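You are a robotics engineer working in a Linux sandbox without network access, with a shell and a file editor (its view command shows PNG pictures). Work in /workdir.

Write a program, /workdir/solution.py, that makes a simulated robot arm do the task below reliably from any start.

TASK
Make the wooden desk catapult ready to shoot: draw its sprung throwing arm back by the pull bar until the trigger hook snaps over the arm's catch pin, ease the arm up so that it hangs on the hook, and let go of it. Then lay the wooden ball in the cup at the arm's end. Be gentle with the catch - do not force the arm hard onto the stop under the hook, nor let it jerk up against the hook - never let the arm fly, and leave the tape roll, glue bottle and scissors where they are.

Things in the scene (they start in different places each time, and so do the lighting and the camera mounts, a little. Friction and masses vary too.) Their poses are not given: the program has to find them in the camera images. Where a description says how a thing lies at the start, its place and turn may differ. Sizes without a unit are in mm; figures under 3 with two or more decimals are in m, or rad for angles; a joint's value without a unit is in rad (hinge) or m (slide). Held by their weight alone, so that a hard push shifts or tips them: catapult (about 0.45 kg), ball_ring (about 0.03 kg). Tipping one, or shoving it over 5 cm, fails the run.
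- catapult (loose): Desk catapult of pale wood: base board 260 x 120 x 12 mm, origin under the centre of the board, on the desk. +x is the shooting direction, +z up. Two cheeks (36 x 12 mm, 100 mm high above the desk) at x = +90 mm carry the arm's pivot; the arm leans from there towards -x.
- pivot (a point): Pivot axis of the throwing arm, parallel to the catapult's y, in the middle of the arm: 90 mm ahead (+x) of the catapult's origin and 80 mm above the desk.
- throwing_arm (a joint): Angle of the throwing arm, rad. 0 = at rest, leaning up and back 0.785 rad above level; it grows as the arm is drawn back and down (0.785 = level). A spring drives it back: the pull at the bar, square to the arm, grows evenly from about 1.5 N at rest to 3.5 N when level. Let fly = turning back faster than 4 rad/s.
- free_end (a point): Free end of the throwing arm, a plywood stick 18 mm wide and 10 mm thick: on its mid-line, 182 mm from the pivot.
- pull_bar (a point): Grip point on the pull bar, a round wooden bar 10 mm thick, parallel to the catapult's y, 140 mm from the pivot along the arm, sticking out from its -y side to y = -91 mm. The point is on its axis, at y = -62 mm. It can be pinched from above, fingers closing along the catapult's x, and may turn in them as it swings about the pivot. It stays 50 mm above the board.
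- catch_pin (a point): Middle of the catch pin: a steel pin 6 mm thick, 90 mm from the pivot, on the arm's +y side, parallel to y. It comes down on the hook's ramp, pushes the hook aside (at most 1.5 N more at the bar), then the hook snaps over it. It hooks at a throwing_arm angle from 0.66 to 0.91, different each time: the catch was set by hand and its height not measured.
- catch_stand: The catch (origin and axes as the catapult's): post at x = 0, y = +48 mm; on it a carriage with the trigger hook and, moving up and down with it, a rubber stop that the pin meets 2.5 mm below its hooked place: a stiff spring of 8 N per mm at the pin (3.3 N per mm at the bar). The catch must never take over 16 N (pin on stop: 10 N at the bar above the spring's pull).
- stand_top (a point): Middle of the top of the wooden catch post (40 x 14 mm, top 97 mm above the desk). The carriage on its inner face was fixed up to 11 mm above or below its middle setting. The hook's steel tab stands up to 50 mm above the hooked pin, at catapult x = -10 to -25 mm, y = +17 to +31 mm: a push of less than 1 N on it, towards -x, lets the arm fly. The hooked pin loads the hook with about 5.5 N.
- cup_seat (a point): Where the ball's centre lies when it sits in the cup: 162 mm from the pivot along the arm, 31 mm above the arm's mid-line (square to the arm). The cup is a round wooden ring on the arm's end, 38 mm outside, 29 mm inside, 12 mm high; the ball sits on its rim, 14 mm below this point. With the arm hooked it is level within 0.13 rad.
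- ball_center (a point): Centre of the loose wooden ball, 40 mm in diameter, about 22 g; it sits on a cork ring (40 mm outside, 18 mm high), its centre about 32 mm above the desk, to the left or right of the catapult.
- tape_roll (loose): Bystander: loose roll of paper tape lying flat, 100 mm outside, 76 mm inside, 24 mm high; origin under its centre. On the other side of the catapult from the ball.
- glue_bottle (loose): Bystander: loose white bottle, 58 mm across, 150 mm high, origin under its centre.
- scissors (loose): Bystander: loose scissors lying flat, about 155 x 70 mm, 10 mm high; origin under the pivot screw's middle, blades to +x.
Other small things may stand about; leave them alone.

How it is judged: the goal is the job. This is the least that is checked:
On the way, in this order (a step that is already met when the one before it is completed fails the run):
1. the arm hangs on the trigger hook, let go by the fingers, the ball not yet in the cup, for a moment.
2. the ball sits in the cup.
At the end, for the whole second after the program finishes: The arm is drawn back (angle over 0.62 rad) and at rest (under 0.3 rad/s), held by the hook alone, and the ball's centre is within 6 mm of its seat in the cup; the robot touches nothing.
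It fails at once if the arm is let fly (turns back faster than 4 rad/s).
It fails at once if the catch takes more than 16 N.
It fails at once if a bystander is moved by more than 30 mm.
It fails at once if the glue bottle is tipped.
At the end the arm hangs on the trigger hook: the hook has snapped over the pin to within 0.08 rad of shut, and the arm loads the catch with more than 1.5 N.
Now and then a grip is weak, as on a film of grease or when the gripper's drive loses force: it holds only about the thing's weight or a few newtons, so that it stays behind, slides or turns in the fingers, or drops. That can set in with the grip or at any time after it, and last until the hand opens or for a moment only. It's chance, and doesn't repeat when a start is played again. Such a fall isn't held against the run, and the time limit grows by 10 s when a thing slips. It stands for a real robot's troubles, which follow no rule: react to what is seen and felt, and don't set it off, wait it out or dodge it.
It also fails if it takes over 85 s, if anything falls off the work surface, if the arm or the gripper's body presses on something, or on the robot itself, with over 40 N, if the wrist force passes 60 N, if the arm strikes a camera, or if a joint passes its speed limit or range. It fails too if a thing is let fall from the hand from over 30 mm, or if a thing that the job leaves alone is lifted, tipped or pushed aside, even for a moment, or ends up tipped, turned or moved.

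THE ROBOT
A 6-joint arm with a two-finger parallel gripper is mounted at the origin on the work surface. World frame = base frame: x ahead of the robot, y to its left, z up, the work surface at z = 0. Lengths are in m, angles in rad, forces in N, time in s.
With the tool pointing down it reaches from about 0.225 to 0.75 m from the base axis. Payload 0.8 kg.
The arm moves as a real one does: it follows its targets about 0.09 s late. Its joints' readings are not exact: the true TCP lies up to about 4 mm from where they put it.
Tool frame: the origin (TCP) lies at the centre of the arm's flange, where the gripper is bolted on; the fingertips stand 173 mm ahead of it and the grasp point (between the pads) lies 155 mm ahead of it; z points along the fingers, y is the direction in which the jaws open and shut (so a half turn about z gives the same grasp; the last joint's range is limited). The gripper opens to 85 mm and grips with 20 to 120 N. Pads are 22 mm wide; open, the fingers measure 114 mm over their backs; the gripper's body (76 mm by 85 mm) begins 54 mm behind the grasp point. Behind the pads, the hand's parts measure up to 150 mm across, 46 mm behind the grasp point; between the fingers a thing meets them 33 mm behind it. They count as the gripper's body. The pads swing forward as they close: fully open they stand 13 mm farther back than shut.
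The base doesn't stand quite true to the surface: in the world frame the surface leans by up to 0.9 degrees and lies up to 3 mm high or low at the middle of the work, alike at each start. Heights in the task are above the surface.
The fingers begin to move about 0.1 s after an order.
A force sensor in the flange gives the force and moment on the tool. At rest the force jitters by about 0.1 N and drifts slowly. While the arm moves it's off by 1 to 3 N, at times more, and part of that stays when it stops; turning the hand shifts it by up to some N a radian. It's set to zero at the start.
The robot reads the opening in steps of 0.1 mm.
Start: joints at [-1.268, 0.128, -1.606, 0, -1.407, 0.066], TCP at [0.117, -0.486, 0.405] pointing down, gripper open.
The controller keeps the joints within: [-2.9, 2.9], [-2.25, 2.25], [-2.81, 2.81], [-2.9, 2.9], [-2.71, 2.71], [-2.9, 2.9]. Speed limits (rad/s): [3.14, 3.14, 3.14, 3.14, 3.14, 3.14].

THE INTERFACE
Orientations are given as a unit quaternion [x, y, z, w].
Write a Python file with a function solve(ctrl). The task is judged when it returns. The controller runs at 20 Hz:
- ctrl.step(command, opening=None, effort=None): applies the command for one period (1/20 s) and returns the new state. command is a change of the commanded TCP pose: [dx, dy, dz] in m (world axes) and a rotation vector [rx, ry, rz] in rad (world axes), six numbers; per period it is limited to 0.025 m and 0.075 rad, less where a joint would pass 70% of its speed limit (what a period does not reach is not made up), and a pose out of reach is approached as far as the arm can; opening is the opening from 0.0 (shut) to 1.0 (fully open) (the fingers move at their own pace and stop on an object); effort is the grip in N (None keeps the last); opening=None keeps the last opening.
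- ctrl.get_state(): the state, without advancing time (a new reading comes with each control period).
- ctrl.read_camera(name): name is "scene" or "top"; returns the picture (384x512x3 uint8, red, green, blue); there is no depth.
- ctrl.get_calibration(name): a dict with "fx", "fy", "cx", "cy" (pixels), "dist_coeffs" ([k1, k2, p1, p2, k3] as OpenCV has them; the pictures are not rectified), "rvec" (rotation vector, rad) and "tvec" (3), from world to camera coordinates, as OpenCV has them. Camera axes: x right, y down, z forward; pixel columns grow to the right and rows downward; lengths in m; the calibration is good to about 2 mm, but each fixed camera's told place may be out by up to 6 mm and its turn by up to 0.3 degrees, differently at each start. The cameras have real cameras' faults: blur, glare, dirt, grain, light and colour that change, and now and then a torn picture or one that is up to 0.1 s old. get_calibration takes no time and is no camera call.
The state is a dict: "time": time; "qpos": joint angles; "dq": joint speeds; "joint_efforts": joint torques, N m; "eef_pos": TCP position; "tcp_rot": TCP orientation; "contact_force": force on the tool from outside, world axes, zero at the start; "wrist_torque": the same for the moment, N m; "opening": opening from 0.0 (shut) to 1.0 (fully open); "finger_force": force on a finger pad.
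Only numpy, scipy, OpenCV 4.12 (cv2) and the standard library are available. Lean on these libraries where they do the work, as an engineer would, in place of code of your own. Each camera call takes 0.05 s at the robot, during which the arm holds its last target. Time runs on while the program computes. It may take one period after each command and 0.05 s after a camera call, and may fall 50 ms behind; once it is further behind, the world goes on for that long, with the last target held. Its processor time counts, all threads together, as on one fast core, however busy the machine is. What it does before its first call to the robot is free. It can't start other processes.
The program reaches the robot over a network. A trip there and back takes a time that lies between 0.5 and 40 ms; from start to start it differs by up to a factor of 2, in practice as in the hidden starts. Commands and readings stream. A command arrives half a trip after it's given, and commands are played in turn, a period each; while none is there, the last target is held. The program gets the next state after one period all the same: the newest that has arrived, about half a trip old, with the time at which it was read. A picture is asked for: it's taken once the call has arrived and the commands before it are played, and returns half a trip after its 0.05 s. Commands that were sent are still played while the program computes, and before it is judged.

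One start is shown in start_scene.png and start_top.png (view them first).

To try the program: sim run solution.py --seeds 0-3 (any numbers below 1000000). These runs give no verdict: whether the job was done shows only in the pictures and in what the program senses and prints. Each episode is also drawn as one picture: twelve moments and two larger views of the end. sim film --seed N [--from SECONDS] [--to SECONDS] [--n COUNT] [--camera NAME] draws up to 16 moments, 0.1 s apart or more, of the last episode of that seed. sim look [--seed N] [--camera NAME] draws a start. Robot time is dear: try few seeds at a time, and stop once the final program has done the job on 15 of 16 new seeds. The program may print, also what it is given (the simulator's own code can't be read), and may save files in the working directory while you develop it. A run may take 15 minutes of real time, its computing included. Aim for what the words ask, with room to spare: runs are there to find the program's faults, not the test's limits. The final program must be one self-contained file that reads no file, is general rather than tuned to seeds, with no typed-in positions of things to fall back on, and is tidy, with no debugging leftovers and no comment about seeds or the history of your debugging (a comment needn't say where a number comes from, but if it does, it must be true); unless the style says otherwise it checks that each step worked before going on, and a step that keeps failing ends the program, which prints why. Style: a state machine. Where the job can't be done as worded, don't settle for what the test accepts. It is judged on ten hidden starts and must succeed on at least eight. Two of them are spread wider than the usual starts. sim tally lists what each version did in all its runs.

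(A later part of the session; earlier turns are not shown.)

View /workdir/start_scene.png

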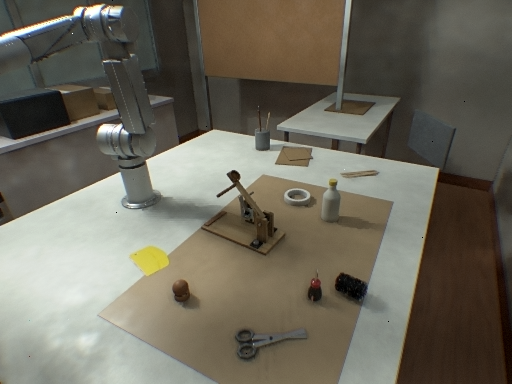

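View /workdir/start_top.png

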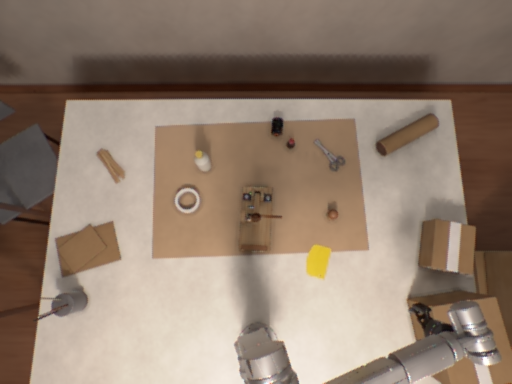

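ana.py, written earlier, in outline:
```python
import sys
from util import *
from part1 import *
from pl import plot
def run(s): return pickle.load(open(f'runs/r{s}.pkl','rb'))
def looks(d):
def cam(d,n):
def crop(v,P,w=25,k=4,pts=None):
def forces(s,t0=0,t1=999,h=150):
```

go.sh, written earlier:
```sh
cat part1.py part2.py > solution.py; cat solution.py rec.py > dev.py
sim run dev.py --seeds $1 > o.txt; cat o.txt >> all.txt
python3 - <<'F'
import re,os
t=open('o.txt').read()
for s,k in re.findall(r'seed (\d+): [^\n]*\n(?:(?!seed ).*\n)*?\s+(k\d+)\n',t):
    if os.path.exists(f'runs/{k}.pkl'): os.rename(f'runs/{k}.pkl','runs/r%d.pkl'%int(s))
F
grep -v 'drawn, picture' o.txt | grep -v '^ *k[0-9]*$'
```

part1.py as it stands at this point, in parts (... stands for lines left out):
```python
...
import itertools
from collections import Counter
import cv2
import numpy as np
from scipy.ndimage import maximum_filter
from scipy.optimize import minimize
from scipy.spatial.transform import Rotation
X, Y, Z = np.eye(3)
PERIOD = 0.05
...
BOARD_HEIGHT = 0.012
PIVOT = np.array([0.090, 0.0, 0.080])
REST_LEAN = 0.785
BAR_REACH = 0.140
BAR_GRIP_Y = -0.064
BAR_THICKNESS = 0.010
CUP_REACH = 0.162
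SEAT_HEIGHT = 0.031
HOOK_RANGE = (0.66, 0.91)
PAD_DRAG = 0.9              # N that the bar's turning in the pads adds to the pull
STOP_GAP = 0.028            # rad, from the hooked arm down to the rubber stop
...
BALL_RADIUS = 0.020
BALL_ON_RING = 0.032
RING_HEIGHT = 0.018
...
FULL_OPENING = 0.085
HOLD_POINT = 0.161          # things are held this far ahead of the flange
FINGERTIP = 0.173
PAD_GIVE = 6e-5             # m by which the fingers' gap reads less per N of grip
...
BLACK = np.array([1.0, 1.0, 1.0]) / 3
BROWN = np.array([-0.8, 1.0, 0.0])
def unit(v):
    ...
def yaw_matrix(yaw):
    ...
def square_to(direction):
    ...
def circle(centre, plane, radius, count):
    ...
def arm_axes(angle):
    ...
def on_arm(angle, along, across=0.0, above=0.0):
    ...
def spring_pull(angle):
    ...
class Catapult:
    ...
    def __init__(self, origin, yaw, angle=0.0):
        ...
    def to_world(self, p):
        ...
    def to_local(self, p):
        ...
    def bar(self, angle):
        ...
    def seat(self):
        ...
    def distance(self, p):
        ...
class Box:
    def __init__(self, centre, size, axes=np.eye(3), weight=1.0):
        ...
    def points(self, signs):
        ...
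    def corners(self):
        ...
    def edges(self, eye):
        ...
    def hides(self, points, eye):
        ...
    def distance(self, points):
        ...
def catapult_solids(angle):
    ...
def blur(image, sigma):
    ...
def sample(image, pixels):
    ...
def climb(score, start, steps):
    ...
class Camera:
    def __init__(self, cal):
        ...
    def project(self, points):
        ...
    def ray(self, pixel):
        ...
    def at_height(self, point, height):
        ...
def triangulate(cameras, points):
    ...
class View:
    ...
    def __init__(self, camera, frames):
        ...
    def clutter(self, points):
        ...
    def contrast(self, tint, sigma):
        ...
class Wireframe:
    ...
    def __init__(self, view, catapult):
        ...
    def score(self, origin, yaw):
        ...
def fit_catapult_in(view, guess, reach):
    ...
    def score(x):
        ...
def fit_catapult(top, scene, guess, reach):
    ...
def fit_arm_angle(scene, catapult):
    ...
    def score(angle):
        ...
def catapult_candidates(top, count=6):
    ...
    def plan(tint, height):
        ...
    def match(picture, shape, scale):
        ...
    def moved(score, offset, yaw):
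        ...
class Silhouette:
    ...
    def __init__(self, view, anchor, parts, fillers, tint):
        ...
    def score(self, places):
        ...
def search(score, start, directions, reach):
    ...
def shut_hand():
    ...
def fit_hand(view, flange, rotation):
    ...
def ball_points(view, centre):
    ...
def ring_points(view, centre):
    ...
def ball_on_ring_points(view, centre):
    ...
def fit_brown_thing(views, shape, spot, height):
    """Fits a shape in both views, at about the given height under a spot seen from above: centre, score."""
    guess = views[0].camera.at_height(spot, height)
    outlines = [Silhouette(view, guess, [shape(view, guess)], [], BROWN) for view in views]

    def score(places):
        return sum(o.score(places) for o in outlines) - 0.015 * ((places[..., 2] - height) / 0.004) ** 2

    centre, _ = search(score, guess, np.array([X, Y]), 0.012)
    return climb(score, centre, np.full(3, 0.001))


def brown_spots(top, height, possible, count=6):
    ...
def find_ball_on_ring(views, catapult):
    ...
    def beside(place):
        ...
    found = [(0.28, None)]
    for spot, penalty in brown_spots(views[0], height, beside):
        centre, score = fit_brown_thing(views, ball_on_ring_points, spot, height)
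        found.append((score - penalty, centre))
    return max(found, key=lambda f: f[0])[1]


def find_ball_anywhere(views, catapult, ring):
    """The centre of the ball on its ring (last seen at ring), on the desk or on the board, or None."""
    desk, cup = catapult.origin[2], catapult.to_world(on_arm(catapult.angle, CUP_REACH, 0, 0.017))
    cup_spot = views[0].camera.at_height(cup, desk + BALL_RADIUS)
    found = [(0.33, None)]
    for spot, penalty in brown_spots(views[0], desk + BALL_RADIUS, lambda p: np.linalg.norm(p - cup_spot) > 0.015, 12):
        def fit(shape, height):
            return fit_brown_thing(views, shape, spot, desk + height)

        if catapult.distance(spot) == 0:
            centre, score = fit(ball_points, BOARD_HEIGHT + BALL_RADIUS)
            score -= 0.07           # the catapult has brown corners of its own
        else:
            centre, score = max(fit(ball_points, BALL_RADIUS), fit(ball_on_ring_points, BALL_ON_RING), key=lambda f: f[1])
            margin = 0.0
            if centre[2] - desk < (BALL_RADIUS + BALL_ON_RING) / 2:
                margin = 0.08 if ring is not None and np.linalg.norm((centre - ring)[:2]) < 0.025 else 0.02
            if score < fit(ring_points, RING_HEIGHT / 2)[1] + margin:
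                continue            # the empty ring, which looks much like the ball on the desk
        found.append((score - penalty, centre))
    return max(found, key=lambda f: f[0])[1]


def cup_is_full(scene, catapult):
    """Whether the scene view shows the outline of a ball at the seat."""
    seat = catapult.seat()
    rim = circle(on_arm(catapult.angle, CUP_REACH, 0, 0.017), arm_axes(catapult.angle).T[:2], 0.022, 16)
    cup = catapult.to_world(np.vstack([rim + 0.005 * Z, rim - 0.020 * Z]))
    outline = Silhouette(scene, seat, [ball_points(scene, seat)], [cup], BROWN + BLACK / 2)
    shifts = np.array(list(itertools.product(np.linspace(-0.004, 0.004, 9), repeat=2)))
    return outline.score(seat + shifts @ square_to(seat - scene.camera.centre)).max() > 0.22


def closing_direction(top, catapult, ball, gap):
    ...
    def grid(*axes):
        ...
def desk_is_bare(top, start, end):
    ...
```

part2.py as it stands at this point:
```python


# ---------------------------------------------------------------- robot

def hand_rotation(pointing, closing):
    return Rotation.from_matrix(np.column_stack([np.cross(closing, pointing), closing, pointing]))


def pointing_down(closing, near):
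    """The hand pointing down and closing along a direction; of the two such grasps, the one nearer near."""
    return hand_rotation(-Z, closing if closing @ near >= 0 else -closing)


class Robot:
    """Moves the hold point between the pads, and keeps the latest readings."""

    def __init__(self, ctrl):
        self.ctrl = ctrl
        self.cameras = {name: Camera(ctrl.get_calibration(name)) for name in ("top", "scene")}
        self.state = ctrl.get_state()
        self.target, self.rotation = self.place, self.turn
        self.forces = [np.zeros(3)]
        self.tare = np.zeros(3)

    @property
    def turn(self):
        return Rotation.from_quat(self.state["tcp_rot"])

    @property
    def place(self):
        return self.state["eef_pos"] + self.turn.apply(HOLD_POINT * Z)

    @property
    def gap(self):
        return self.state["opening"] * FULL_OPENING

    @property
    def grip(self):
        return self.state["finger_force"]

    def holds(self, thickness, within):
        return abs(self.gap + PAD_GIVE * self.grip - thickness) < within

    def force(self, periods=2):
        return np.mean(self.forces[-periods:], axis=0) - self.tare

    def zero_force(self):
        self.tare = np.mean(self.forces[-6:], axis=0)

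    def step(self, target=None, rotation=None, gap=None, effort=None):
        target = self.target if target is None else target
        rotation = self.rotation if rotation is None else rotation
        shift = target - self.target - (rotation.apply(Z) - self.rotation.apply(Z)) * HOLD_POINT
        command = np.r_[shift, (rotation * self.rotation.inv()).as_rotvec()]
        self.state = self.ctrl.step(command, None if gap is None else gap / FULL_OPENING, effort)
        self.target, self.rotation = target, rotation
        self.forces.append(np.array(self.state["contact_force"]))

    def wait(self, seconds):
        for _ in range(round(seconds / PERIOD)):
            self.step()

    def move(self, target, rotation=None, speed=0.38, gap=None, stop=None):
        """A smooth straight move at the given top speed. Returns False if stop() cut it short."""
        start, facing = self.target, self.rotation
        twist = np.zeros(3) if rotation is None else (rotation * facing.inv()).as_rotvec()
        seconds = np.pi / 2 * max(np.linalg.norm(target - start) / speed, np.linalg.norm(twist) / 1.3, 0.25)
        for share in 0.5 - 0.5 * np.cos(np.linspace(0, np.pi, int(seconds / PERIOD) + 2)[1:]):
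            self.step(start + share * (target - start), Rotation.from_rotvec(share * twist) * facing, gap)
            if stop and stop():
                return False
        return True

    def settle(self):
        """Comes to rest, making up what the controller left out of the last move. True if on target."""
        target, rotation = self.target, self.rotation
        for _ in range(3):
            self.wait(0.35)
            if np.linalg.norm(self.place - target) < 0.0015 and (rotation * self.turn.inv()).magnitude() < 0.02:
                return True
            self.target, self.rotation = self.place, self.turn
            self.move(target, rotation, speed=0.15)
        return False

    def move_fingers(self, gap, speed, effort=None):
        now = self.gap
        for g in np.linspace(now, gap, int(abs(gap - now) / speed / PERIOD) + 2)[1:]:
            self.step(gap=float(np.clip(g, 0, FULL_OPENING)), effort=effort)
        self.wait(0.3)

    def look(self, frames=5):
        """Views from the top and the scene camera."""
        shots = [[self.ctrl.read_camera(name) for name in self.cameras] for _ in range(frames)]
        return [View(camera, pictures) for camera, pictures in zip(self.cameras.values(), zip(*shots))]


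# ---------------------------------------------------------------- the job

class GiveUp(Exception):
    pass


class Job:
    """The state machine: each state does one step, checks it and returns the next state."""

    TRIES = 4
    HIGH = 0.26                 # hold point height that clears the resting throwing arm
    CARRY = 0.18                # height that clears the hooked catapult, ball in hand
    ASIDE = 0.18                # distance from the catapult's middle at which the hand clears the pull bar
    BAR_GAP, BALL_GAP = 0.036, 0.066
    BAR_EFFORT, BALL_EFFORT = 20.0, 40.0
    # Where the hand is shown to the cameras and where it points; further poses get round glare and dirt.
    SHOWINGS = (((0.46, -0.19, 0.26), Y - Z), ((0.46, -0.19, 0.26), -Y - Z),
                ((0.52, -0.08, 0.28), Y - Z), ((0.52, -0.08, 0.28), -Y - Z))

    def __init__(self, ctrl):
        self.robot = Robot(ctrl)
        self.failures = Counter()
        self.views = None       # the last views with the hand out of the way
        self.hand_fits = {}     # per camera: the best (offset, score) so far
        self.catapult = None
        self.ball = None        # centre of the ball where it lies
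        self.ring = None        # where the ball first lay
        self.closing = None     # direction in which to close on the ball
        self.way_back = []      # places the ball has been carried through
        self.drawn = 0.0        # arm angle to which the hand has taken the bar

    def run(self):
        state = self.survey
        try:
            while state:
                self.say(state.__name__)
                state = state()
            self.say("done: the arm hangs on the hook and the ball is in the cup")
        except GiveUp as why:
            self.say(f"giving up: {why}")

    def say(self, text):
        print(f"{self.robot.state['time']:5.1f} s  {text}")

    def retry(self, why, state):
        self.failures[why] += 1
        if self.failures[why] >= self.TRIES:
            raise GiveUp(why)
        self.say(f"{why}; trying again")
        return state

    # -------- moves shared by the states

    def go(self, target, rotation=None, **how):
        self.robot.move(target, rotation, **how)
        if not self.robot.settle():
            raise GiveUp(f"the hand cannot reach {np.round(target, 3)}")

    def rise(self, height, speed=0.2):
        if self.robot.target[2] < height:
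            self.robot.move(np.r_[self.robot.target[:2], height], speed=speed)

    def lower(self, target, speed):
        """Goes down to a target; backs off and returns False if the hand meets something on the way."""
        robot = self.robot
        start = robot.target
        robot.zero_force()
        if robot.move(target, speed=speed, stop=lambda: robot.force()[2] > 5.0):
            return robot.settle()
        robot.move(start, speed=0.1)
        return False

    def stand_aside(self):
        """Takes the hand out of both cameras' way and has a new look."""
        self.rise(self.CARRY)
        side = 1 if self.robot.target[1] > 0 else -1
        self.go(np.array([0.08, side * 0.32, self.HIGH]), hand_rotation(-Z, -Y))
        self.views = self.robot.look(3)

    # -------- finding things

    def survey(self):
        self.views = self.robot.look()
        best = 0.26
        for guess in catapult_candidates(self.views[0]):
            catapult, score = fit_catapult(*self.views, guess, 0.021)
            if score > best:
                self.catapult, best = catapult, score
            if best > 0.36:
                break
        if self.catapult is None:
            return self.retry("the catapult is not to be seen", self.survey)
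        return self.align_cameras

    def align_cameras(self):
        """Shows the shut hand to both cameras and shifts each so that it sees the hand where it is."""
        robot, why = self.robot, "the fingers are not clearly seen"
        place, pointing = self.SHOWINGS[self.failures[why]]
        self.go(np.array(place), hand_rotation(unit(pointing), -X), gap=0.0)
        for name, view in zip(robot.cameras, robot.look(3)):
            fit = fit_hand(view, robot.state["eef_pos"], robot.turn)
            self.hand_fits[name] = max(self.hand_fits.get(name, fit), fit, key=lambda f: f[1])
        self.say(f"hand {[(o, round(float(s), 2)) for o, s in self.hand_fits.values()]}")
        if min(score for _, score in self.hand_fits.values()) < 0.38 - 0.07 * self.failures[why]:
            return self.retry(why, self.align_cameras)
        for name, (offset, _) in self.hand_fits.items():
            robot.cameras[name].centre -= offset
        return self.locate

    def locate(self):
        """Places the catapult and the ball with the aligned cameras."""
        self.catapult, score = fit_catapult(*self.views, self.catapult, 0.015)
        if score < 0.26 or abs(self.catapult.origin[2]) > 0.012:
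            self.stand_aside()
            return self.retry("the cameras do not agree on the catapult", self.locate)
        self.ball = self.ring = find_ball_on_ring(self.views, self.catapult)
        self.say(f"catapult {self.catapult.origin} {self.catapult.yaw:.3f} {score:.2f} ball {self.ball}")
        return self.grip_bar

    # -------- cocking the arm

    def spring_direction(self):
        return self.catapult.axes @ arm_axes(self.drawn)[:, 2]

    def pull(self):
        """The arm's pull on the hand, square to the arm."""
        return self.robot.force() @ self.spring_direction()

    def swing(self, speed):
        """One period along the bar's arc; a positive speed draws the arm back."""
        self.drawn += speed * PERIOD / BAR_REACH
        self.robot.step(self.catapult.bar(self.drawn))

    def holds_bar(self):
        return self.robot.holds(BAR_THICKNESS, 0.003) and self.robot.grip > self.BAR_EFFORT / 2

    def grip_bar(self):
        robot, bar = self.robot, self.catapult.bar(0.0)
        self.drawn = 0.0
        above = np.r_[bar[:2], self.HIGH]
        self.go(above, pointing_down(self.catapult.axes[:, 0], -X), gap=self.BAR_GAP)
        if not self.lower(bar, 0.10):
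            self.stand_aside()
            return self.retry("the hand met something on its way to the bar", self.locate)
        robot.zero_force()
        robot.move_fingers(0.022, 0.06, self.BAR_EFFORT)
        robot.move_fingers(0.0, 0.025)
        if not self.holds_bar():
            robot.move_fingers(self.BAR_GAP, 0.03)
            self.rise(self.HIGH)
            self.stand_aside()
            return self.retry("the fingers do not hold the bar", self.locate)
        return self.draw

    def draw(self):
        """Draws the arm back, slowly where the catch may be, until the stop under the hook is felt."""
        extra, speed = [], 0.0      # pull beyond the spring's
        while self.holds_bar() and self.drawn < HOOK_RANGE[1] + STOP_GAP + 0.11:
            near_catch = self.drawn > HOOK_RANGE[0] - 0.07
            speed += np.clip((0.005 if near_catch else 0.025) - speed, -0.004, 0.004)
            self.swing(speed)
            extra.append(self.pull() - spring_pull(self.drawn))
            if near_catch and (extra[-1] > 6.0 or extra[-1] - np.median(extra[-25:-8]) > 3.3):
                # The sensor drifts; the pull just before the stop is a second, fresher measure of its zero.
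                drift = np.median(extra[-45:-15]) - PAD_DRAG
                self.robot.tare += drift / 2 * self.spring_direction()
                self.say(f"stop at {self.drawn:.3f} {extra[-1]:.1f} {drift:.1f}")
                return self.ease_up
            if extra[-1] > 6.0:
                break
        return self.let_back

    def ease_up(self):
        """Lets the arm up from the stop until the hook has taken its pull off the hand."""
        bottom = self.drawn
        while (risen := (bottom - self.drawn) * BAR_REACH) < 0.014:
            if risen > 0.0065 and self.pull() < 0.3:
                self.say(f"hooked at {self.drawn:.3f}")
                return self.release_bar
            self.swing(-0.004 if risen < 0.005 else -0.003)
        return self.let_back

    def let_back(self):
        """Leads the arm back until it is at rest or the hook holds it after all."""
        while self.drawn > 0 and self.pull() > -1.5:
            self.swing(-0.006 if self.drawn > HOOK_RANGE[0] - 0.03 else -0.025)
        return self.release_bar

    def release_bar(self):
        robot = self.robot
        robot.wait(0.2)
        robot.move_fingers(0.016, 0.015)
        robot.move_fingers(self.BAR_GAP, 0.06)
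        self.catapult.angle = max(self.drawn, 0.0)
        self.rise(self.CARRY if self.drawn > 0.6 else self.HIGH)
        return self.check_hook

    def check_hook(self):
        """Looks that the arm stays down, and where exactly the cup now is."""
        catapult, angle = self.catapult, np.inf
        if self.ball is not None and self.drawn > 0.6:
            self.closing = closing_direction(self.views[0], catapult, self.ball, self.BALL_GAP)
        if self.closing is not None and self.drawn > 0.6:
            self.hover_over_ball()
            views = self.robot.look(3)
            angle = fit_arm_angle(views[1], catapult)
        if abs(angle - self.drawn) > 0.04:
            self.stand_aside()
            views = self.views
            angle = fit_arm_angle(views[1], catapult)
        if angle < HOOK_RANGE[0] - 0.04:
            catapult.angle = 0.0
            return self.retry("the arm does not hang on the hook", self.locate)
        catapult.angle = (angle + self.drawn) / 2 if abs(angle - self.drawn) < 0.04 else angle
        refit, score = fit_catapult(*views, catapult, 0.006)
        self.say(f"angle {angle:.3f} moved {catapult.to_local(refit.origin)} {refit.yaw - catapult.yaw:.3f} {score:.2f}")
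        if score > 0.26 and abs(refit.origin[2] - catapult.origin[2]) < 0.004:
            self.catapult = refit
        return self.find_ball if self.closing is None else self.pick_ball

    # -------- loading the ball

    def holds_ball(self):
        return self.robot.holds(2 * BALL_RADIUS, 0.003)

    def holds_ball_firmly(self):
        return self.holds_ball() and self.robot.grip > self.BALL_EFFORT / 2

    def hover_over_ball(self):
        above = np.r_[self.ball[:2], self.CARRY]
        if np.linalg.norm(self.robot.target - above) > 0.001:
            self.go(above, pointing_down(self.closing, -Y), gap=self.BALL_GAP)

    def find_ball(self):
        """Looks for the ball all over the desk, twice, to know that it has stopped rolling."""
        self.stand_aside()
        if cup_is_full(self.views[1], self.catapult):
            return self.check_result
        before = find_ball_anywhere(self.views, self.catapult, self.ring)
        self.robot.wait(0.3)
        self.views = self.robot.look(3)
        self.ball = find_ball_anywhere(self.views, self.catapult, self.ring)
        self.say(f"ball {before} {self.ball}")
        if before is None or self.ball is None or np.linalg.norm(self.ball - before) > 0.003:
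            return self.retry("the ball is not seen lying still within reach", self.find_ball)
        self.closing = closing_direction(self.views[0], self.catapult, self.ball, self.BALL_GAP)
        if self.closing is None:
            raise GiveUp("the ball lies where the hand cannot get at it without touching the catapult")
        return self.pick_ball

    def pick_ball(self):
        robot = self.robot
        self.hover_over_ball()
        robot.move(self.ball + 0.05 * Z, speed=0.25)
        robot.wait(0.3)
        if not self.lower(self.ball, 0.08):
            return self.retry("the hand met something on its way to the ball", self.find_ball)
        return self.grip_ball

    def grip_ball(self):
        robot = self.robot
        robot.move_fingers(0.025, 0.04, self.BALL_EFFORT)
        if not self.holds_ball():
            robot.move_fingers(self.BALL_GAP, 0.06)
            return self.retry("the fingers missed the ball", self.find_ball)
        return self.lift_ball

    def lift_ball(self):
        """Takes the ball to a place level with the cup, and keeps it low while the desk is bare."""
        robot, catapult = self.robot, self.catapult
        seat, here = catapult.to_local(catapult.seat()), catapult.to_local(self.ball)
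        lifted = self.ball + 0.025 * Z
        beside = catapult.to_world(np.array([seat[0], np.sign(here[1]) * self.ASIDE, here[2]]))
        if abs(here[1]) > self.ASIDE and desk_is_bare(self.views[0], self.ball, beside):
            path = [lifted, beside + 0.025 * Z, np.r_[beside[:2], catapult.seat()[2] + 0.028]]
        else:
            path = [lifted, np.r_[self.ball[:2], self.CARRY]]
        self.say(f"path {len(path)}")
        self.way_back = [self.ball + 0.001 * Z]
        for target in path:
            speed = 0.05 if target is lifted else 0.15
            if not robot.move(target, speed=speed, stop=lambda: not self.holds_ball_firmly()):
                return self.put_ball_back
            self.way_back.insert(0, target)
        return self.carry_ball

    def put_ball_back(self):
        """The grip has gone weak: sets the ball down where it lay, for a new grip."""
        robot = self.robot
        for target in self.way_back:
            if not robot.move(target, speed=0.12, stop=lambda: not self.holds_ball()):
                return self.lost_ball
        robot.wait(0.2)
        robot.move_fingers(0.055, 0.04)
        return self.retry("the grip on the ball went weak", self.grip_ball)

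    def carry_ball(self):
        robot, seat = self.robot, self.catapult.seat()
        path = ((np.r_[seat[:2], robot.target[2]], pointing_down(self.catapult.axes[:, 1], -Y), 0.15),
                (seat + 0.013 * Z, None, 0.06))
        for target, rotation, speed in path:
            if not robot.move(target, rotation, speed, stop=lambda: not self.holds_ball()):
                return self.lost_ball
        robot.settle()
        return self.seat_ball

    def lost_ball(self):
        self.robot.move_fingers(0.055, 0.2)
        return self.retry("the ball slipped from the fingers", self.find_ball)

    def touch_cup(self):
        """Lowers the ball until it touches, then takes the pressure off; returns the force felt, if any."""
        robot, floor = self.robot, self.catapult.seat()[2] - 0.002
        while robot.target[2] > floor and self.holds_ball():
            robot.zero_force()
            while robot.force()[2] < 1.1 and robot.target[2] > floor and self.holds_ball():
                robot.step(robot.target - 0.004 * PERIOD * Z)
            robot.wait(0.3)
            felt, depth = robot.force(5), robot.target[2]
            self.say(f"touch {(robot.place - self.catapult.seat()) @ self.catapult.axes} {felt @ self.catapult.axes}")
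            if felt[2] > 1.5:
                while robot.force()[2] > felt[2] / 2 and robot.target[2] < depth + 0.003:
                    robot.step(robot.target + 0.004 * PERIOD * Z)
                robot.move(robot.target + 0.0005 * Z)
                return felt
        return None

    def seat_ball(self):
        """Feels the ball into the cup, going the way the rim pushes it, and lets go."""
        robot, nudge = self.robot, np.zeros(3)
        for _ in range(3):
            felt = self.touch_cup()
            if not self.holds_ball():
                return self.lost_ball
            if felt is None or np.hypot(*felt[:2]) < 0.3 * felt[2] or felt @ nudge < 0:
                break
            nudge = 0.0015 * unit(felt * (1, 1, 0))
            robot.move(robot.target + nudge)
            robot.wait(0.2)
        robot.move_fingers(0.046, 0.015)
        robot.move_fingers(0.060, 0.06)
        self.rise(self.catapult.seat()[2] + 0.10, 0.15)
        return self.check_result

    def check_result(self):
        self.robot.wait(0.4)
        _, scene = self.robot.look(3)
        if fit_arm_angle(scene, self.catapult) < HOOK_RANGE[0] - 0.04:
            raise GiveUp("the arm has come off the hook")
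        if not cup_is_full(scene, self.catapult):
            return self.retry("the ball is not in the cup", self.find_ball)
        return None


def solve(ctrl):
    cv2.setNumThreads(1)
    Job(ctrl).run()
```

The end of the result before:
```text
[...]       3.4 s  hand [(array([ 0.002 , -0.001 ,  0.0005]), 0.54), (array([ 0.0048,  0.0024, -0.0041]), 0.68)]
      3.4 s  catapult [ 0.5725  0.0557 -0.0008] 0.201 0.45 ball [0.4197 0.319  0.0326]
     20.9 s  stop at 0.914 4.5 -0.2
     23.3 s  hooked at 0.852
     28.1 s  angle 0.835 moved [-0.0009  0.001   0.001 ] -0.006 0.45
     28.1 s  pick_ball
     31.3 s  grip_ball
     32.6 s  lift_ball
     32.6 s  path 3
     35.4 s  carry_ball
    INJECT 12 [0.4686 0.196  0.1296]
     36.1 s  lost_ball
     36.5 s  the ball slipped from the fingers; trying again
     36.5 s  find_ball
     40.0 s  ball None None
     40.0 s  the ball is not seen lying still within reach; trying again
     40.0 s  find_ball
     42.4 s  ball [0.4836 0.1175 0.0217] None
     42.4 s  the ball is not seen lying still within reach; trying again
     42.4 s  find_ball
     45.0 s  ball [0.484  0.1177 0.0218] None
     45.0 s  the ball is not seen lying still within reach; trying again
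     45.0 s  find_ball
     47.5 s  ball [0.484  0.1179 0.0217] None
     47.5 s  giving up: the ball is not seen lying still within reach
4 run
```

```bash
cd /workdir; python3 - <<'E'
from ana import *
np.set_printoptions(precision=3,suppress=True)
T=[]
for s in (34,35,36,37):
    d=run(s);c=Catapult(*d['cat']);L=[l for l in looks(d) if l['tag']=='find_ball'];l=L[min(3,len(L)-1)]
    v=[View(cam(d,n),l[n]) for n in('top','scene')]
    for w in v: T.append(crop(w,c.origin,w=80,k=2.5))
    print(s)
    for p,q in brown_spots(v[0],.02,lambda p:True,12): print('  ',c.to_local(p)[:2],round(float(q),2),np.array([fit_brown_thing(v,sh,p,c.origin[2]+h)[1] for sh,h in((ball_on_ring_points,.032),(ball_points,.02),(ring_points,.009))]))
save('a.png',grid(T,4));cv2.imwrite('b.png',forces(34,28,60,h=300))
E
```

View /workdir/a.png

View /workdir/b.png

```text
34
   [-0.074 -0.19 ] 0.0 [0.401 0.559 0.472]
   [-0.067  0.002] 0.0 [0.232 0.254 0.228]
   [0.083 0.043] 0.15 [0.318 0.342 0.255]
   [-0.021 -0.387] 0.0 [0.362 0.449 0.488]
   [0.003 0.027] 0.15 [0.319 0.361 0.234]
   [-0.293  0.747] 0.0 [0.334 0.316 0.27 ]
   [ 0.084 -0.045] 0.15 [0.249 0.354 0.342]
   [-0.512 -0.512] 0.0 [0.146 0.147 0.134]
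   [-0.516 -0.459] 0.0 [0.088 0.127 0.118]
   [-0.515 -0.491] 0.0 [0.115 0.148 0.141]
   [-0.119 -0.033] 0.0 [0.174 0.244 0.202]
   [-0.316 -0.656] 0.0 [0.143 0.121 0.13 ]
35
   [-0.005  0.231] 0.0 [0.475 0.443 0.514]
   [-0.066 -0.004] 0.0 [0.237 0.26  0.269]
   [0.084 0.043] 0.15 [0.304 0.318 0.285]
   [-0.117 -0.033] 0.0 [0.156 0.254 0.187]
   [0.028 0.019] 0.0 [0.207 0.223 0.154]
   [-0.119  0.026] 0.0 [0.124 0.159 0.165]
   [-0.463 -0.47 ] 0.0 [0.156 0.163 0.163]
   [0.071 0.646] 0.0 [0.238 0.258 0.299]
   [-0.002  0.02 ] 0.15 [0.19  0.221 0.106]
   [0.069 0.023] 0.0 [0.165 0.209 0.225]
   [-0.585 -0.405] 0.0 [0.112 0.096 0.095]
   [ 0.085 -0.048] 0.15 [0.207 0.205 0.158]
36
   [-0.027  0.077] 0.0 [0.358 0.293 0.414]
   [-0.065  0.003] 0.15 [0.243 0.216 0.232]
   [-0.077  0.203] 0.0 [0.287 0.29  0.415]
   [ 0.072 -0.023] 0.15 [0.262 0.302 0.328]
   [0.076 0.021] 0.0 [0.186 0.189 0.194]
   [-0.12  -0.036] 0.0 [0.141 0.245 0.172]
   [0.082 0.041] 0.15 [0.205 0.303 0.265]
   [-0.334 -0.636] 0.0 [0.108 0.129 0.12 ]
   [-0.111  0.031] 0.0 [0.17  0.21  0.206]
   [-0.136  0.558] 0.0 [0.221 0.228 0.261]
   [-0.195 -0.691] 0.0 [0.15  0.145 0.155]
   [-0.258  0.51 ] 0.0 [0.175 0.201 0.256]
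37
   [-0.06  -0.003] 0.0 [0.217 0.275 0.207]
   [-0.071  0.077] 0.0 [0.269 0.329 0.269]
   [0.081 0.041] 0.15 [0.27  0.245 0.239]
   [-0.103  0.281] 0.0 [0.296 0.28  0.369]
   [-0.116  0.022] 0.0 [0.153 0.247 0.264]
   [ 0.08  -0.042] 0.15 [0.229 0.365 0.296]
   [-0.021  0.025] 0.0 [0.256 0.261 0.22 ]
   [0.055 0.042] 0.0 [0.149 0.166 0.149]
   [ 0.027 -0.317] 0.15 [0.136 0.111 0.16 ]
   [0.035 0.026] 0.0 [0.178 0.231 0.224]
   [-0.032  0.548] 0.0 [0.195 0.202 0.26 ]
   [-0.112 -0.016] 0.0 [0.164 0.247 0.21 ]
```

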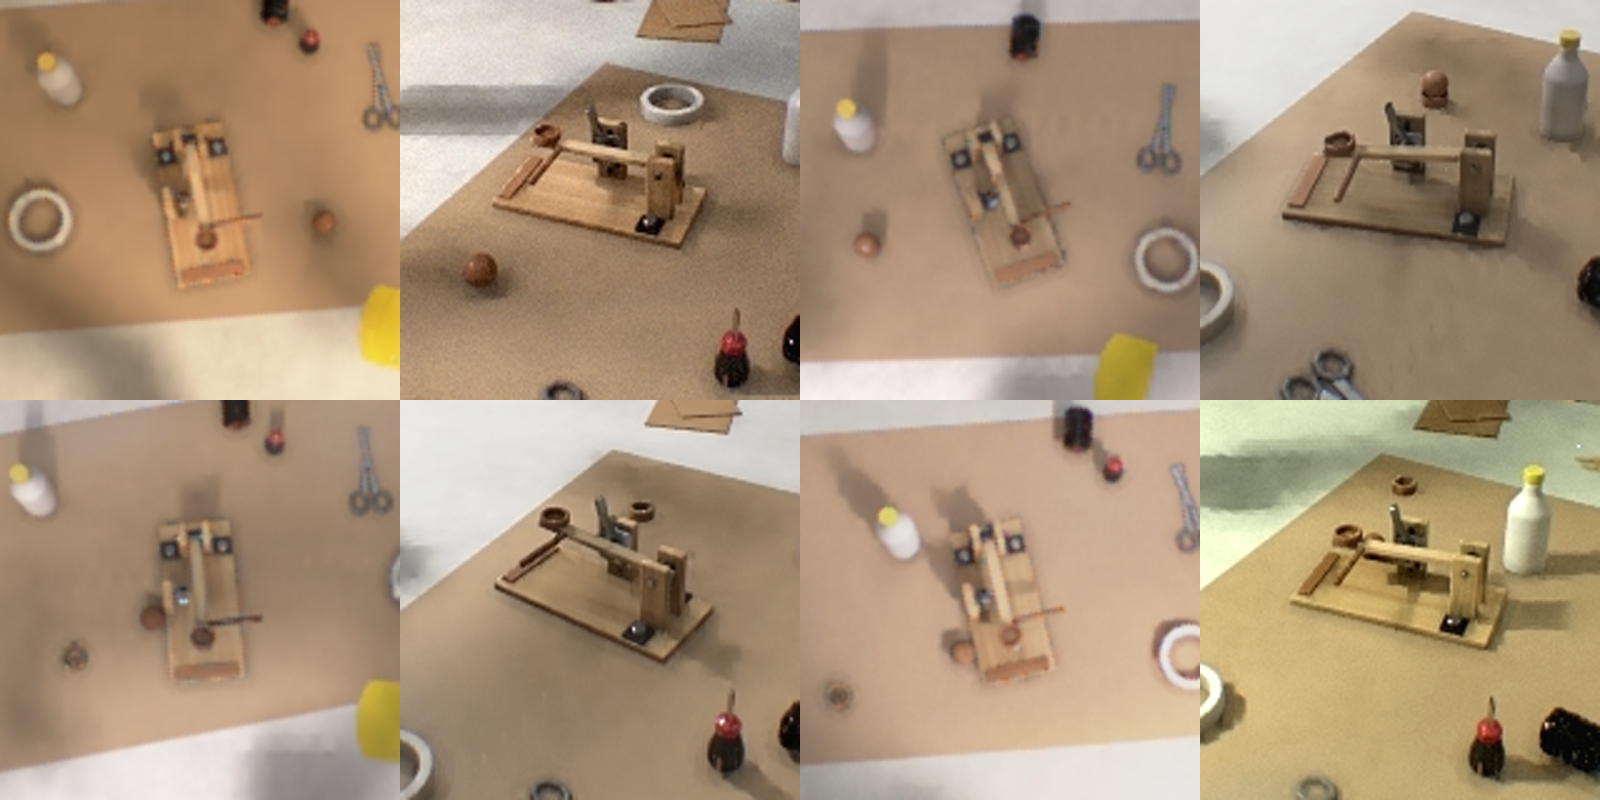

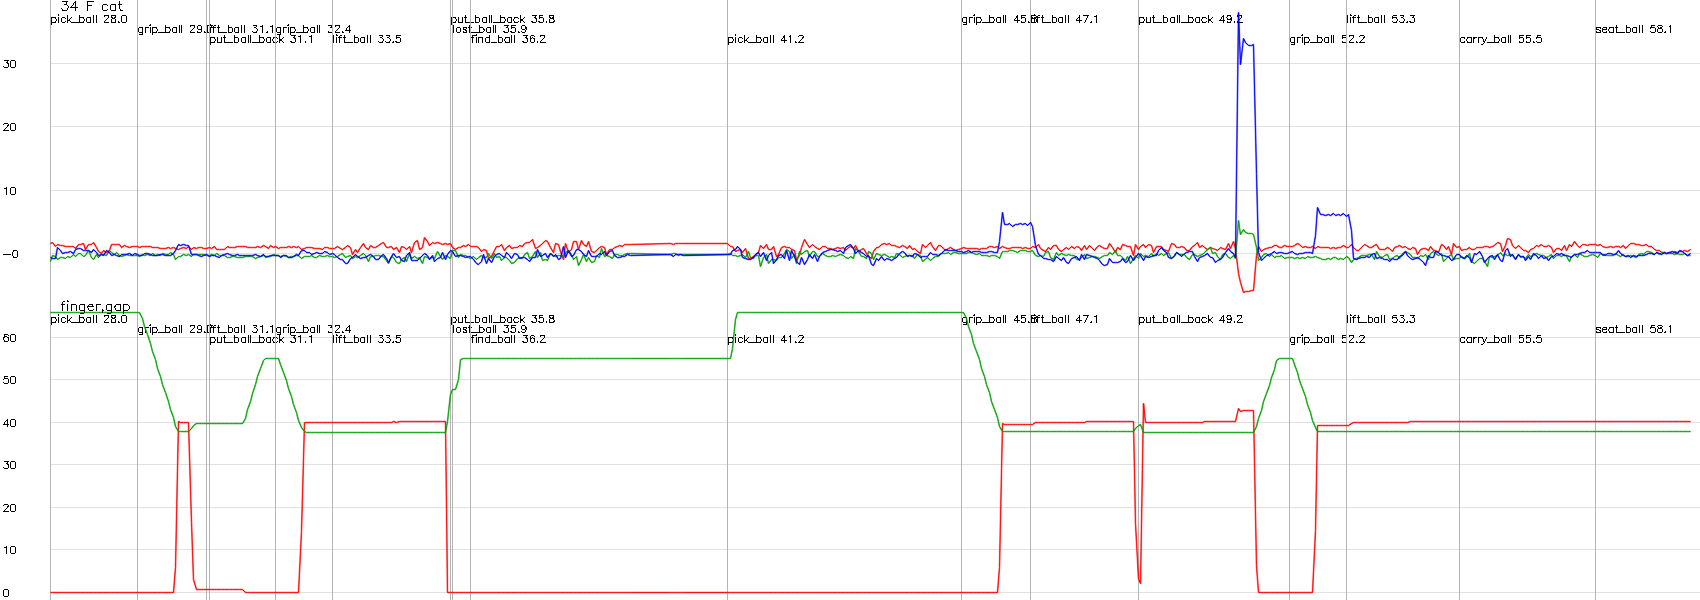

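```bash
cd /workdir; sim film --seed 35 --from 33 --to 37.5 --n 8
```

```text
picture: /workdir/pics/part_2_35.png
```

View /workdir/pics/part_2_35.png

```bash
cd /workdir; python3 - <<'E'
from ana import *
d=run(35);L=looks(d);T=[]
for l in (L[0],L[-1]):
    for n in('top','scene'): T.append(crop(View(cam(d,n),l[n]),np.array([.55,.24,.02]),w=40,k=5))
save('a.png',grid(T,4));cv2.imwrite('b.png',forces(35,30,38,h=250))
E
```

View /workdir/a.png

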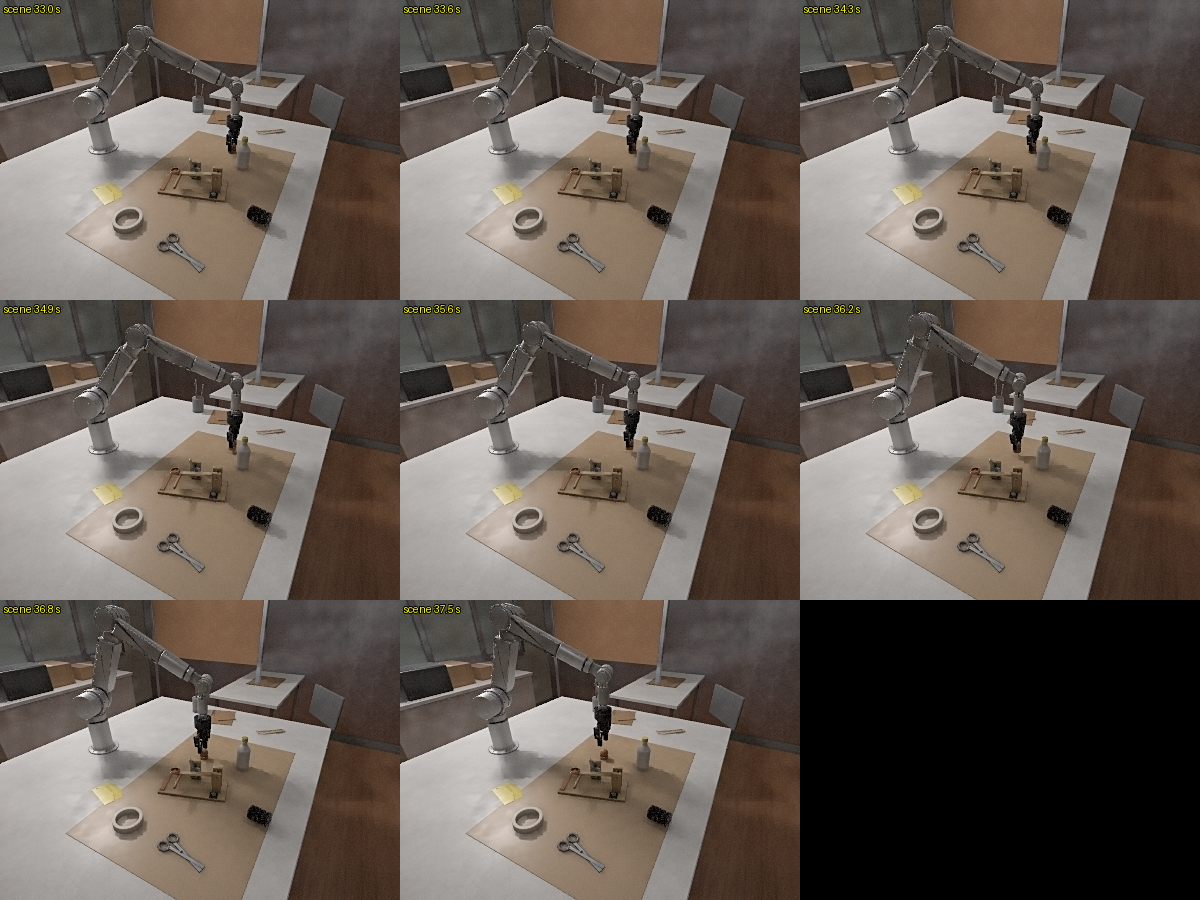

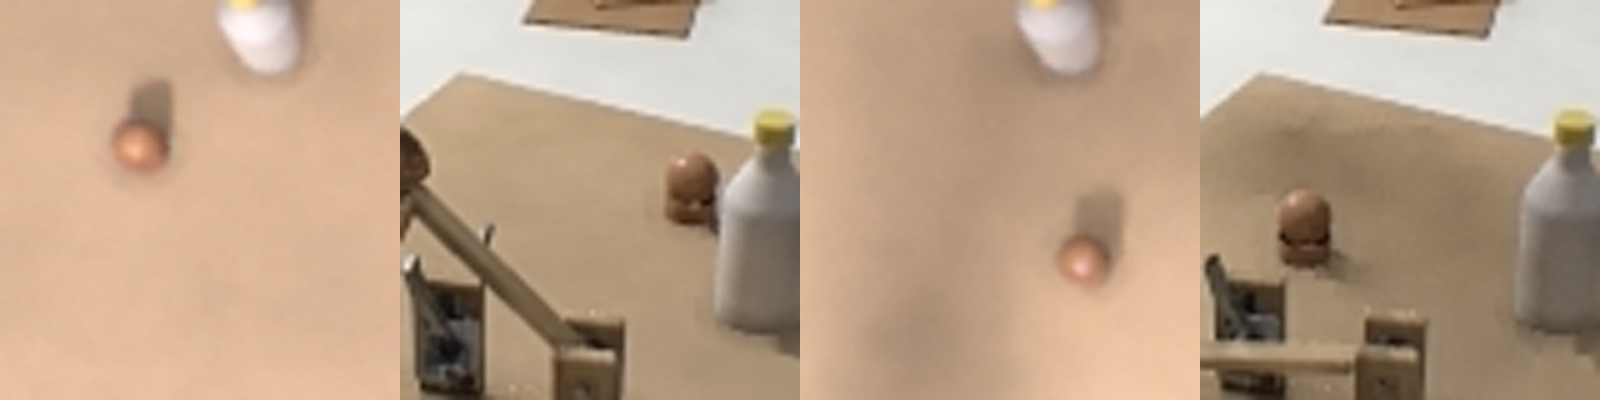

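```bash
cd /workdir; python3 - <<'E'
def rep(a,b):
    global s
    assert a in s,a
    s=s.replace(a,b)
def between(a,b,t):
    global s
    i=s.index(a);j=s.index(b,i);s=s[:i]+t+s[j:]
s=open('part1.py').read()
rep("return sum(o.score(places) for o in outlines) - 0.015","contrast = 2 * np.mean([o.score(places) for o in outlines], axis=0)\n        return contrast - 0.015")
rep("Fits a shape in both views, at","Fits a shape in the views, at")
between('def find_ball_anywhere','def cup_is_full','''def find_ball_anywhere(views, catapult, vacant):
    """The centre of the ball on its ring, on the desk or on the board, or None; not near vacant places."""
    top, scene = views
    desk, cup = catapult.origin[2], catapult.to_world(on_arm(catapult.angle, CUP_REACH, 0, 0.017))
    ruled_out = [top.camera.at_height(place, desk + BALL_RADIUS) for place in vacant + [cup]]
    eye, solids = catapult.to_local(scene.camera.centre), catapult_solids(catapult.angle)

    def judge(spot):
        rim = catapult.to_local(ball_points(scene, spot))
        hidden = np.any([box.hides(rim, eye) for box in solids], axis=0).mean() > 0.4
        if catapult.distance(spot) == 0:
            centre, score = fit_brown_thing(views, ball_points, spot, desk + BOARD_HEIGHT + BALL_RADIUS)
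            return centre, score - 0.07                 # the catapult has brown corners of its own
        if hidden:
            return fit_brown_thing([top], ball_points, spot, desk + BALL_RADIUS)
        on_desk = fit_brown_thing(views, ball_points, spot, desk + BALL_RADIUS)
        on_ring = fit_brown_thing(views, ball_on_ring_points, spot, desk + BALL_ON_RING)
        centre, score = max(on_desk, on_ring, key=lambda fit: fit[1])
        if fit_brown_thing(views, ring_points, spot, desk + RING_HEIGHT / 2)[1] > score - 0.025:
            score -= 0.12                               # may be the empty ring, which looks much alike
        return centre, score

    found = [(0.31, None)]
    for spot, penalty in brown_spots(top, desk + BALL_RADIUS,
                                     lambda p: np.linalg.norm(p - ruled_out, axis=1).min() > 0.018, 12):
        centre, score = judge(spot)
        found.append((score - penalty, centre))
    return max(found, key=lambda f: f[0])[1]


''')
open('part1.py','w').write(s)
s=open('part2.py').read()
rep("        self.ring = None        # where the ball first lay\n","        self.vacant = []        # places where the fingers have felt no ball\n")
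rep("self.ball = self.ring =","self.ball =")
rep("self.catapult, self.ring)","self.catapult, self.vacant)")
rep("pointing_down(self.closing, -Y), gap=self.BALL_GAP)","pointing_down(self.closing, -Y), gap=0.0)")
rep("return self.find_ball if self.closing is None else self.pick_ball","return self.find_ball if self.closing is None else self.feel_ball")
rep('''touching the catapult")
        return self.pick_ball''','''touching the catapult")
        return self.feel_ball''')
rep('''    def stand_aside(self):''','''    def creep_down(self, floor, speed, limit):
        """Goes slowly down until the force from below passes the limit (True) or the floor is reached."""
        robot = self.robot
        while robot.force()[2] < limit:
            if robot.target[2] <= floor:
                return False
            robot.step(robot.target - speed * PERIOD * Z)
        return True

    def stand_aside(self):''')
between("    def pick_ball","    def grip_ball",'''    def feel_ball(self):
        """Touches the ball's top with the shut fingers: too low a grip would take the ring along."""
        robot = self.robot
        above_centre = BALL_RADIUS + FINGERTIP - HOLD_POINT
        self.hover_over_ball()
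        robot.move(self.ball + (above_centre + 0.010) * Z, speed=0.2)
        robot.wait(0.45)
        robot.zero_force()
        if not self.creep_down(self.ball[2] + above_centre - 0.009, 0.007, 2.5):
            self.vacant.append(self.ball)
            return self.retry("no ball is felt where it was seen", self.find_ball)
        self.say(f"ball felt {robot.place[2] - above_centre - self.ball[2]:.4f} {robot.force()}")
        self.ball = np.r_[self.ball[:2], robot.place[2] - above_centre + 0.001]
        robot.move(robot.target + 0.005 * Z)
        robot.move_fingers(self.BALL_GAP, 0.15)
        if not self.lower(self.ball, 0.06):
            return self.retry("the hand met something beside the ball", self.find_ball)
        return self.grip_ball

''')
rep("self.way_back = [self.ball + 0.001 * Z]","self.way_back = [self.ball + 0.012 * Z]")
rep("speed = 0.05 if target is lifted else 0.15","speed = 0.05 if target is lifted else 0.12")
rep("pointing_down(self.catapult.axes[:, 1], -Y), 0.15)","pointing_down(self.catapult.axes[:, 1], -Y), 0.13)")
rep("seat + 0.013 * Z","seat + 0.016 * Z")
between("    def put_ball_back","    def carry_ball",'''    def put_ball_back(self):
        """The grip has gone weak: sets the ball, which may have slid, down where it lay, for a new grip."""
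        robot = self.robot
        if robot.target[2] > self.way_back[-1][2]:
            for target in self.way_back:
                if not robot.move(target, speed=0.12, stop=lambda: not self.holds_ball()):
                    return self.lost_ball
        robot.wait(0.3)
        robot.zero_force()
        self.creep_down(self.ball[2] + 0.001, 0.007, 2.0)
        if not self.holds_ball():
            return self.lost_ball
        robot.move_fingers(0.055, 0.04)
        if not self.lower(self.ball, 0.04):
            return self.retry("the hand met something beside the ball", self.find_ball)
        return self.retry("the grip on the ball went weak", self.grip_ball)

''')
between("    def touch_cup","    def check_result",'''    def touch_cup(self):
        """Lowers the ball until it touches the cup; returns the force felt, or None if there is none."""
        robot = self.robot
        while self.holds_ball():
            robot.zero_force()
            if not self.creep_down(self.catapult.seat()[2] - 0.004, 0.0045, 1.1):
                break
            robot.wait(0.3)
            self.say(f"touch {(robot.place - self.catapult.seat()) @ self.catapult.axes} {robot.force(5) @ self.catapult.axes}")
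            if robot.force(5)[2] > 1.5:
                return robot.force(5)
        return None

    def seat_ball(self):
        """Feels the ball into the cup, going the way the rim pushes it."""
        robot, nudge = self.robot, np.zeros(3)
        robot.zero_force()
        in_the_air = robot.tare
        for _ in range(3):
            felt = self.touch_cup()
            # An arm that is pressed down would jerk up against the hook when the fingers open.
            robot.tare, ceiling = in_the_air, robot.target[2] + 0.007
            while robot.force()[2] > 1.5 and robot.target[2] < ceiling:
                robot.step(robot.target + 0.004 * PERIOD * Z)
            robot.move(robot.target + 0.0005 * Z)
            if not self.holds_ball():
                return self.lost_ball
            if felt is None or np.hypot(*felt[:2]) < 0.3 * felt[2] or felt @ nudge < 0:
                break
            nudge = 0.0015 * unit(felt * (1, 1, 0))
            robot.move(robot.target + nudge)
            robot.wait(0.2)
        return self.release_ball

    def release_ball(self):
        self.say(f"release {(self.robot.place - self.catapult.seat()) @ self.catapult.axes} {self.robot.force(3)}")
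        self.robot.move_fingers(0.046, 0.015)
        self.robot.move_fingers(0.060, 0.06)
        self.rise(self.catapult.seat()[2] + 0.10, 0.15)
        return self.check_result

''')
open('part2.py','w').write(s)
E
python3 - <<'E'
from ana import *
np.set_printoptions(precision=3,suppress=True)
for s in (30,31,33,34,35,36,37):
    d=run(s);c=Catapult(*d['cat']);L=[l for l in looks(d) if l['tag']=='find_ball']
    for l in L[-2:]:
        v=[View(cam(d,n),l[n]) for n in('top','scene')];b=find_ball_anywhere(v,c,[])
        print(s,b,b is not None and (c.to_local(b),closing_direction(v[0],c,b,.066)))
E
bash go.sh 35,38-40 | grep -v printed | grep -vE 'survey|align|locate|grip_bar| draw|ease_up|release_bar|check_hook'
```

```text
30 [0.183 0.42  0.024] (array([-0.309,  0.455,  0.023]), array([-0.737,  0.676,  0.   ]))
30 [0.183 0.419 0.025] (array([-0.309,  0.454,  0.023]), array([-0.737,  0.676,  0.   ]))
31 [0.543 0.243 0.021] (array([-0.013,  0.301,  0.018]), array([-0.691,  0.723,  0.   ]))
31 [0.544 0.243 0.021] (array([-0.013,  0.3  ,  0.018]), array([-0.691,  0.723,  0.   ]))
33 None False
33 None False
34 [ 0.477 -0.143  0.022] (array([-0.072, -0.191,  0.02 ]), array([-0.146,  0.989,  0.   ]))
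34 [ 0.477 -0.143  0.022] (array([-0.072, -0.191,  0.02 ]), array([-0.146,  0.989,  0.   ]))
35 [0.506 0.171 0.03 ] (array([-0.004,  0.23 ,  0.031]), array([-0.069,  0.998,  0.   ]))
35 [0.506 0.171 0.03 ] (array([-0.004,  0.229,  0.031]), array([-0.069,  0.998,  0.   ]))
36 [0.521 0.103 0.022] (array([-0.025,  0.077,  0.02 ]), None)
36 [0.521 0.102 0.022] (array([-0.025,  0.076,  0.02 ]), None)
37 [0.486 0.119 0.02 ] (array([-0.072,  0.078,  0.02 ]), None)
37 [0.486 0.119 0.02 ] (array([-0.072,  0.078,  0.02 ]), None)
seed 35: ran (54.92 s, 1.15 s of it while the program computed)
  peaks (forces smoothed over 0.04 s; joint_speed as a share of its limit): {'wrist_N': 9.63, 'joint_speed': 0.3}
      3.4 s  hand [(array([-0.0009, -0.0004, -0.    ]), 0.61), (array([-0.002 , -0.0036, -0.002 ]), 0.64)]
      3.4 s  catapult [ 0.5843 -0.0459 -0.0006] 0.333 0.45 ball [0.5988 0.2929 0.0294]
     22.5 s  stop at 0.969 4.4 -0.9
     25.0 s  hooked at 0.907
     29.8 s  angle 0.900 moved [0.0004 0.0013 0.0003] -0.006 0.40
     29.8 s  feel_ball
     33.0 s  ball felt 0.0033 [-0.7772 -0.2408  2.521 ]
     35.5 s  grip_ball
     36.8 s  lift_ball
     36.8 s  path 3
     41.6 s  carry_ball
     44.5 s  seat_ball
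     46.2 s  touch [ 0.0001 -0.0002  0.01  ] [-0.4568 -0.6241  2.3659]
     48.8 s  touch [-0.0005 -0.0014  0.009 ] [0.3619 0.5364 2.7713]
     49.8 s  release_ball
     49.8 s  release [-0.0015 -0.001   0.0107] [ 0.3878  0.0627 -0.3524]
     52.2 s  check_result
     52.6 s  done: the arm hangs on the hook and the ball is in the cup
seed 38: ran (49.35 s, 1.75 s of it while the program computed)
  peaks (forces smoothed over 0.04 s; joint_speed as a share of its limit): {'wrist_N': 7.7, 'joint_speed': 0.34}
      4.0 s  hand [(array([ 0.0013,  0.0054, -0.0009]), 0.5), (array([-0.0038, -0.0049, -0.0015]), 0.44)]
      4.0 s  catapult [ 0.6065 -0.0586  0.002 ] -0.015 0.33 ball [0.5295 0.2776 0.0316]
     16.8 s  stop at 0.750 3.9 -0.4
     19.0 s  hooked at 0.694
     23.4 s  angle 0.690 moved [-0.0006  0.0007  0.0008] -0.002 0.32
     23.4 s  feel_ball
     26.8 s  ball felt 0.0012 [-0.8447  0.2484  2.8285]
     29.3 s  grip_ball
     30.6 s  lift_ball
     30.6 s  path 2
     33.0 s  carry_ball
     38.4 s  seat_ball
     41.1 s  touch [ 0.0003 -0.      0.0053] [1.0593 1.2027 2.1899]
     43.4 s  touch [0.0011 0.001  0.0046] [-1.3655 -0.3815  3.3091]
     44.3 s  release_ball
     44.3 s  release [0.0008 0.0011 0.0065] [ 0.2331  0.112  -0.227 ]
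     46.8 s  check_result
     47.2 s  done: the arm hangs on the hook and the ball is in the cup
seed 39: ran (57.28 s, 1.12 s of it while the program computed)
  peaks (forces smoothed over 0.04 s; joint_speed as a share of its limit): {'wrist_N': 9.33, 'joint_speed': 0.52}
      3.5 s  hand [(array([-0.0011,  0.0003, -0.0002]), 0.36), (array([ 0.0039,  0.0027, -0.0021]), 0.69)]
      3.5 s  the fingers are not clearly seen; trying again
      6.3 s  hand [(array([-0.0011,  0.0003, -0.0002]), 0.36), (array([ 0.0039,  0.0027, -0.0021]), 0.69)]
      6.3 s  catapult [ 0.5862 -0.0141  0.0027] -0.236 0.44 ball [ 0.5427 -0.3601  0.036 ]
     21.9 s  stop at 0.850 4.5 -0.5
     24.3 s  hooked at 0.789
     29.0 s  angle 0.780 moved [-0.0011  0.0007  0.0001] 0.004 0.42
     29.0 s  feel_ball
     32.5 s  ball felt 0.0009 [-0.5549 -0.1734  2.9972]
     35.0 s  grip_ball
     36.3 s  lift_ball
     36.3 s  path 3
     40.8 s  carry_ball
     43.8 s  seat_ball
     46.1 s  touch [0.0002 0.0001 0.0071] [-0.3811  0.8146  2.1885]
     48.8 s  touch [-0.0003  0.0016  0.0058] [0.0772 0.87   2.3712]
     51.3 s  touch [-0.0003  0.0028  0.0054] [ 0.0394 -0.667   3.1661]
     52.2 s  release_ball
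     52.2 s  release [-0.0008  0.0027  0.0071] [0.1613 0.0355 0.0542]
     54.7 s  check_result
     55.1 s  done: the arm hangs on the hook and the ball is in the cup
seed 40: ran (53.53 s, 1.16 s of it while the program computed)
  peaks (forces smoothed over 0.04 s; joint_speed as a share of its limit): {'wrist_N': 9.06, 'joint_speed': 0.52}
      3.4 s  hand [(array([-0.0091, -0.0014, -0.001 ]), 0.56), (array([0.0003, 0.0029, 0.0035]), 0.58)]
      3.4 s  catapult [0.5803 0.023  0.0029] -0.384 0.41 ball [ 0.5265 -0.2858  0.0351]
     18.2 s  stop at 0.819 4.0 -0.8
     20.5 s  hooked at 0.761
     25.1 s  angle 0.750 moved [-0.001   0.0001  0.0011] -0.004 0.42
     25.1 s  feel_ball
     28.6 s  ball felt 0.0012 [-0.818   0.1982  2.8874]
     31.0 s  grip_ball
     32.4 s  lift_ball
     32.4 s  path 3
     36.8 s  carry_ball
     39.8 s  seat_ball
     42.6 s  touch [0.0001 0.0002 0.0046] [-0.9024  1.193   2.4198]
     45.3 s  touch [-0.0008  0.0014  0.0038] [-1.1062  0.9541  2.6158]
     47.6 s  touch [-0.0018  0.0022  0.0034] [ 0.9363 -0.9122  3.0137]
     48.5 s  release_ball
     48.5 s  release [-0.0026  0.0019  0.0047] [ 0.2439  0.5218 -0.7926]
     51.0 s  check_result
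     51.4 s  done: the arm hangs on the hook and the ball is in the cup
4 run
```

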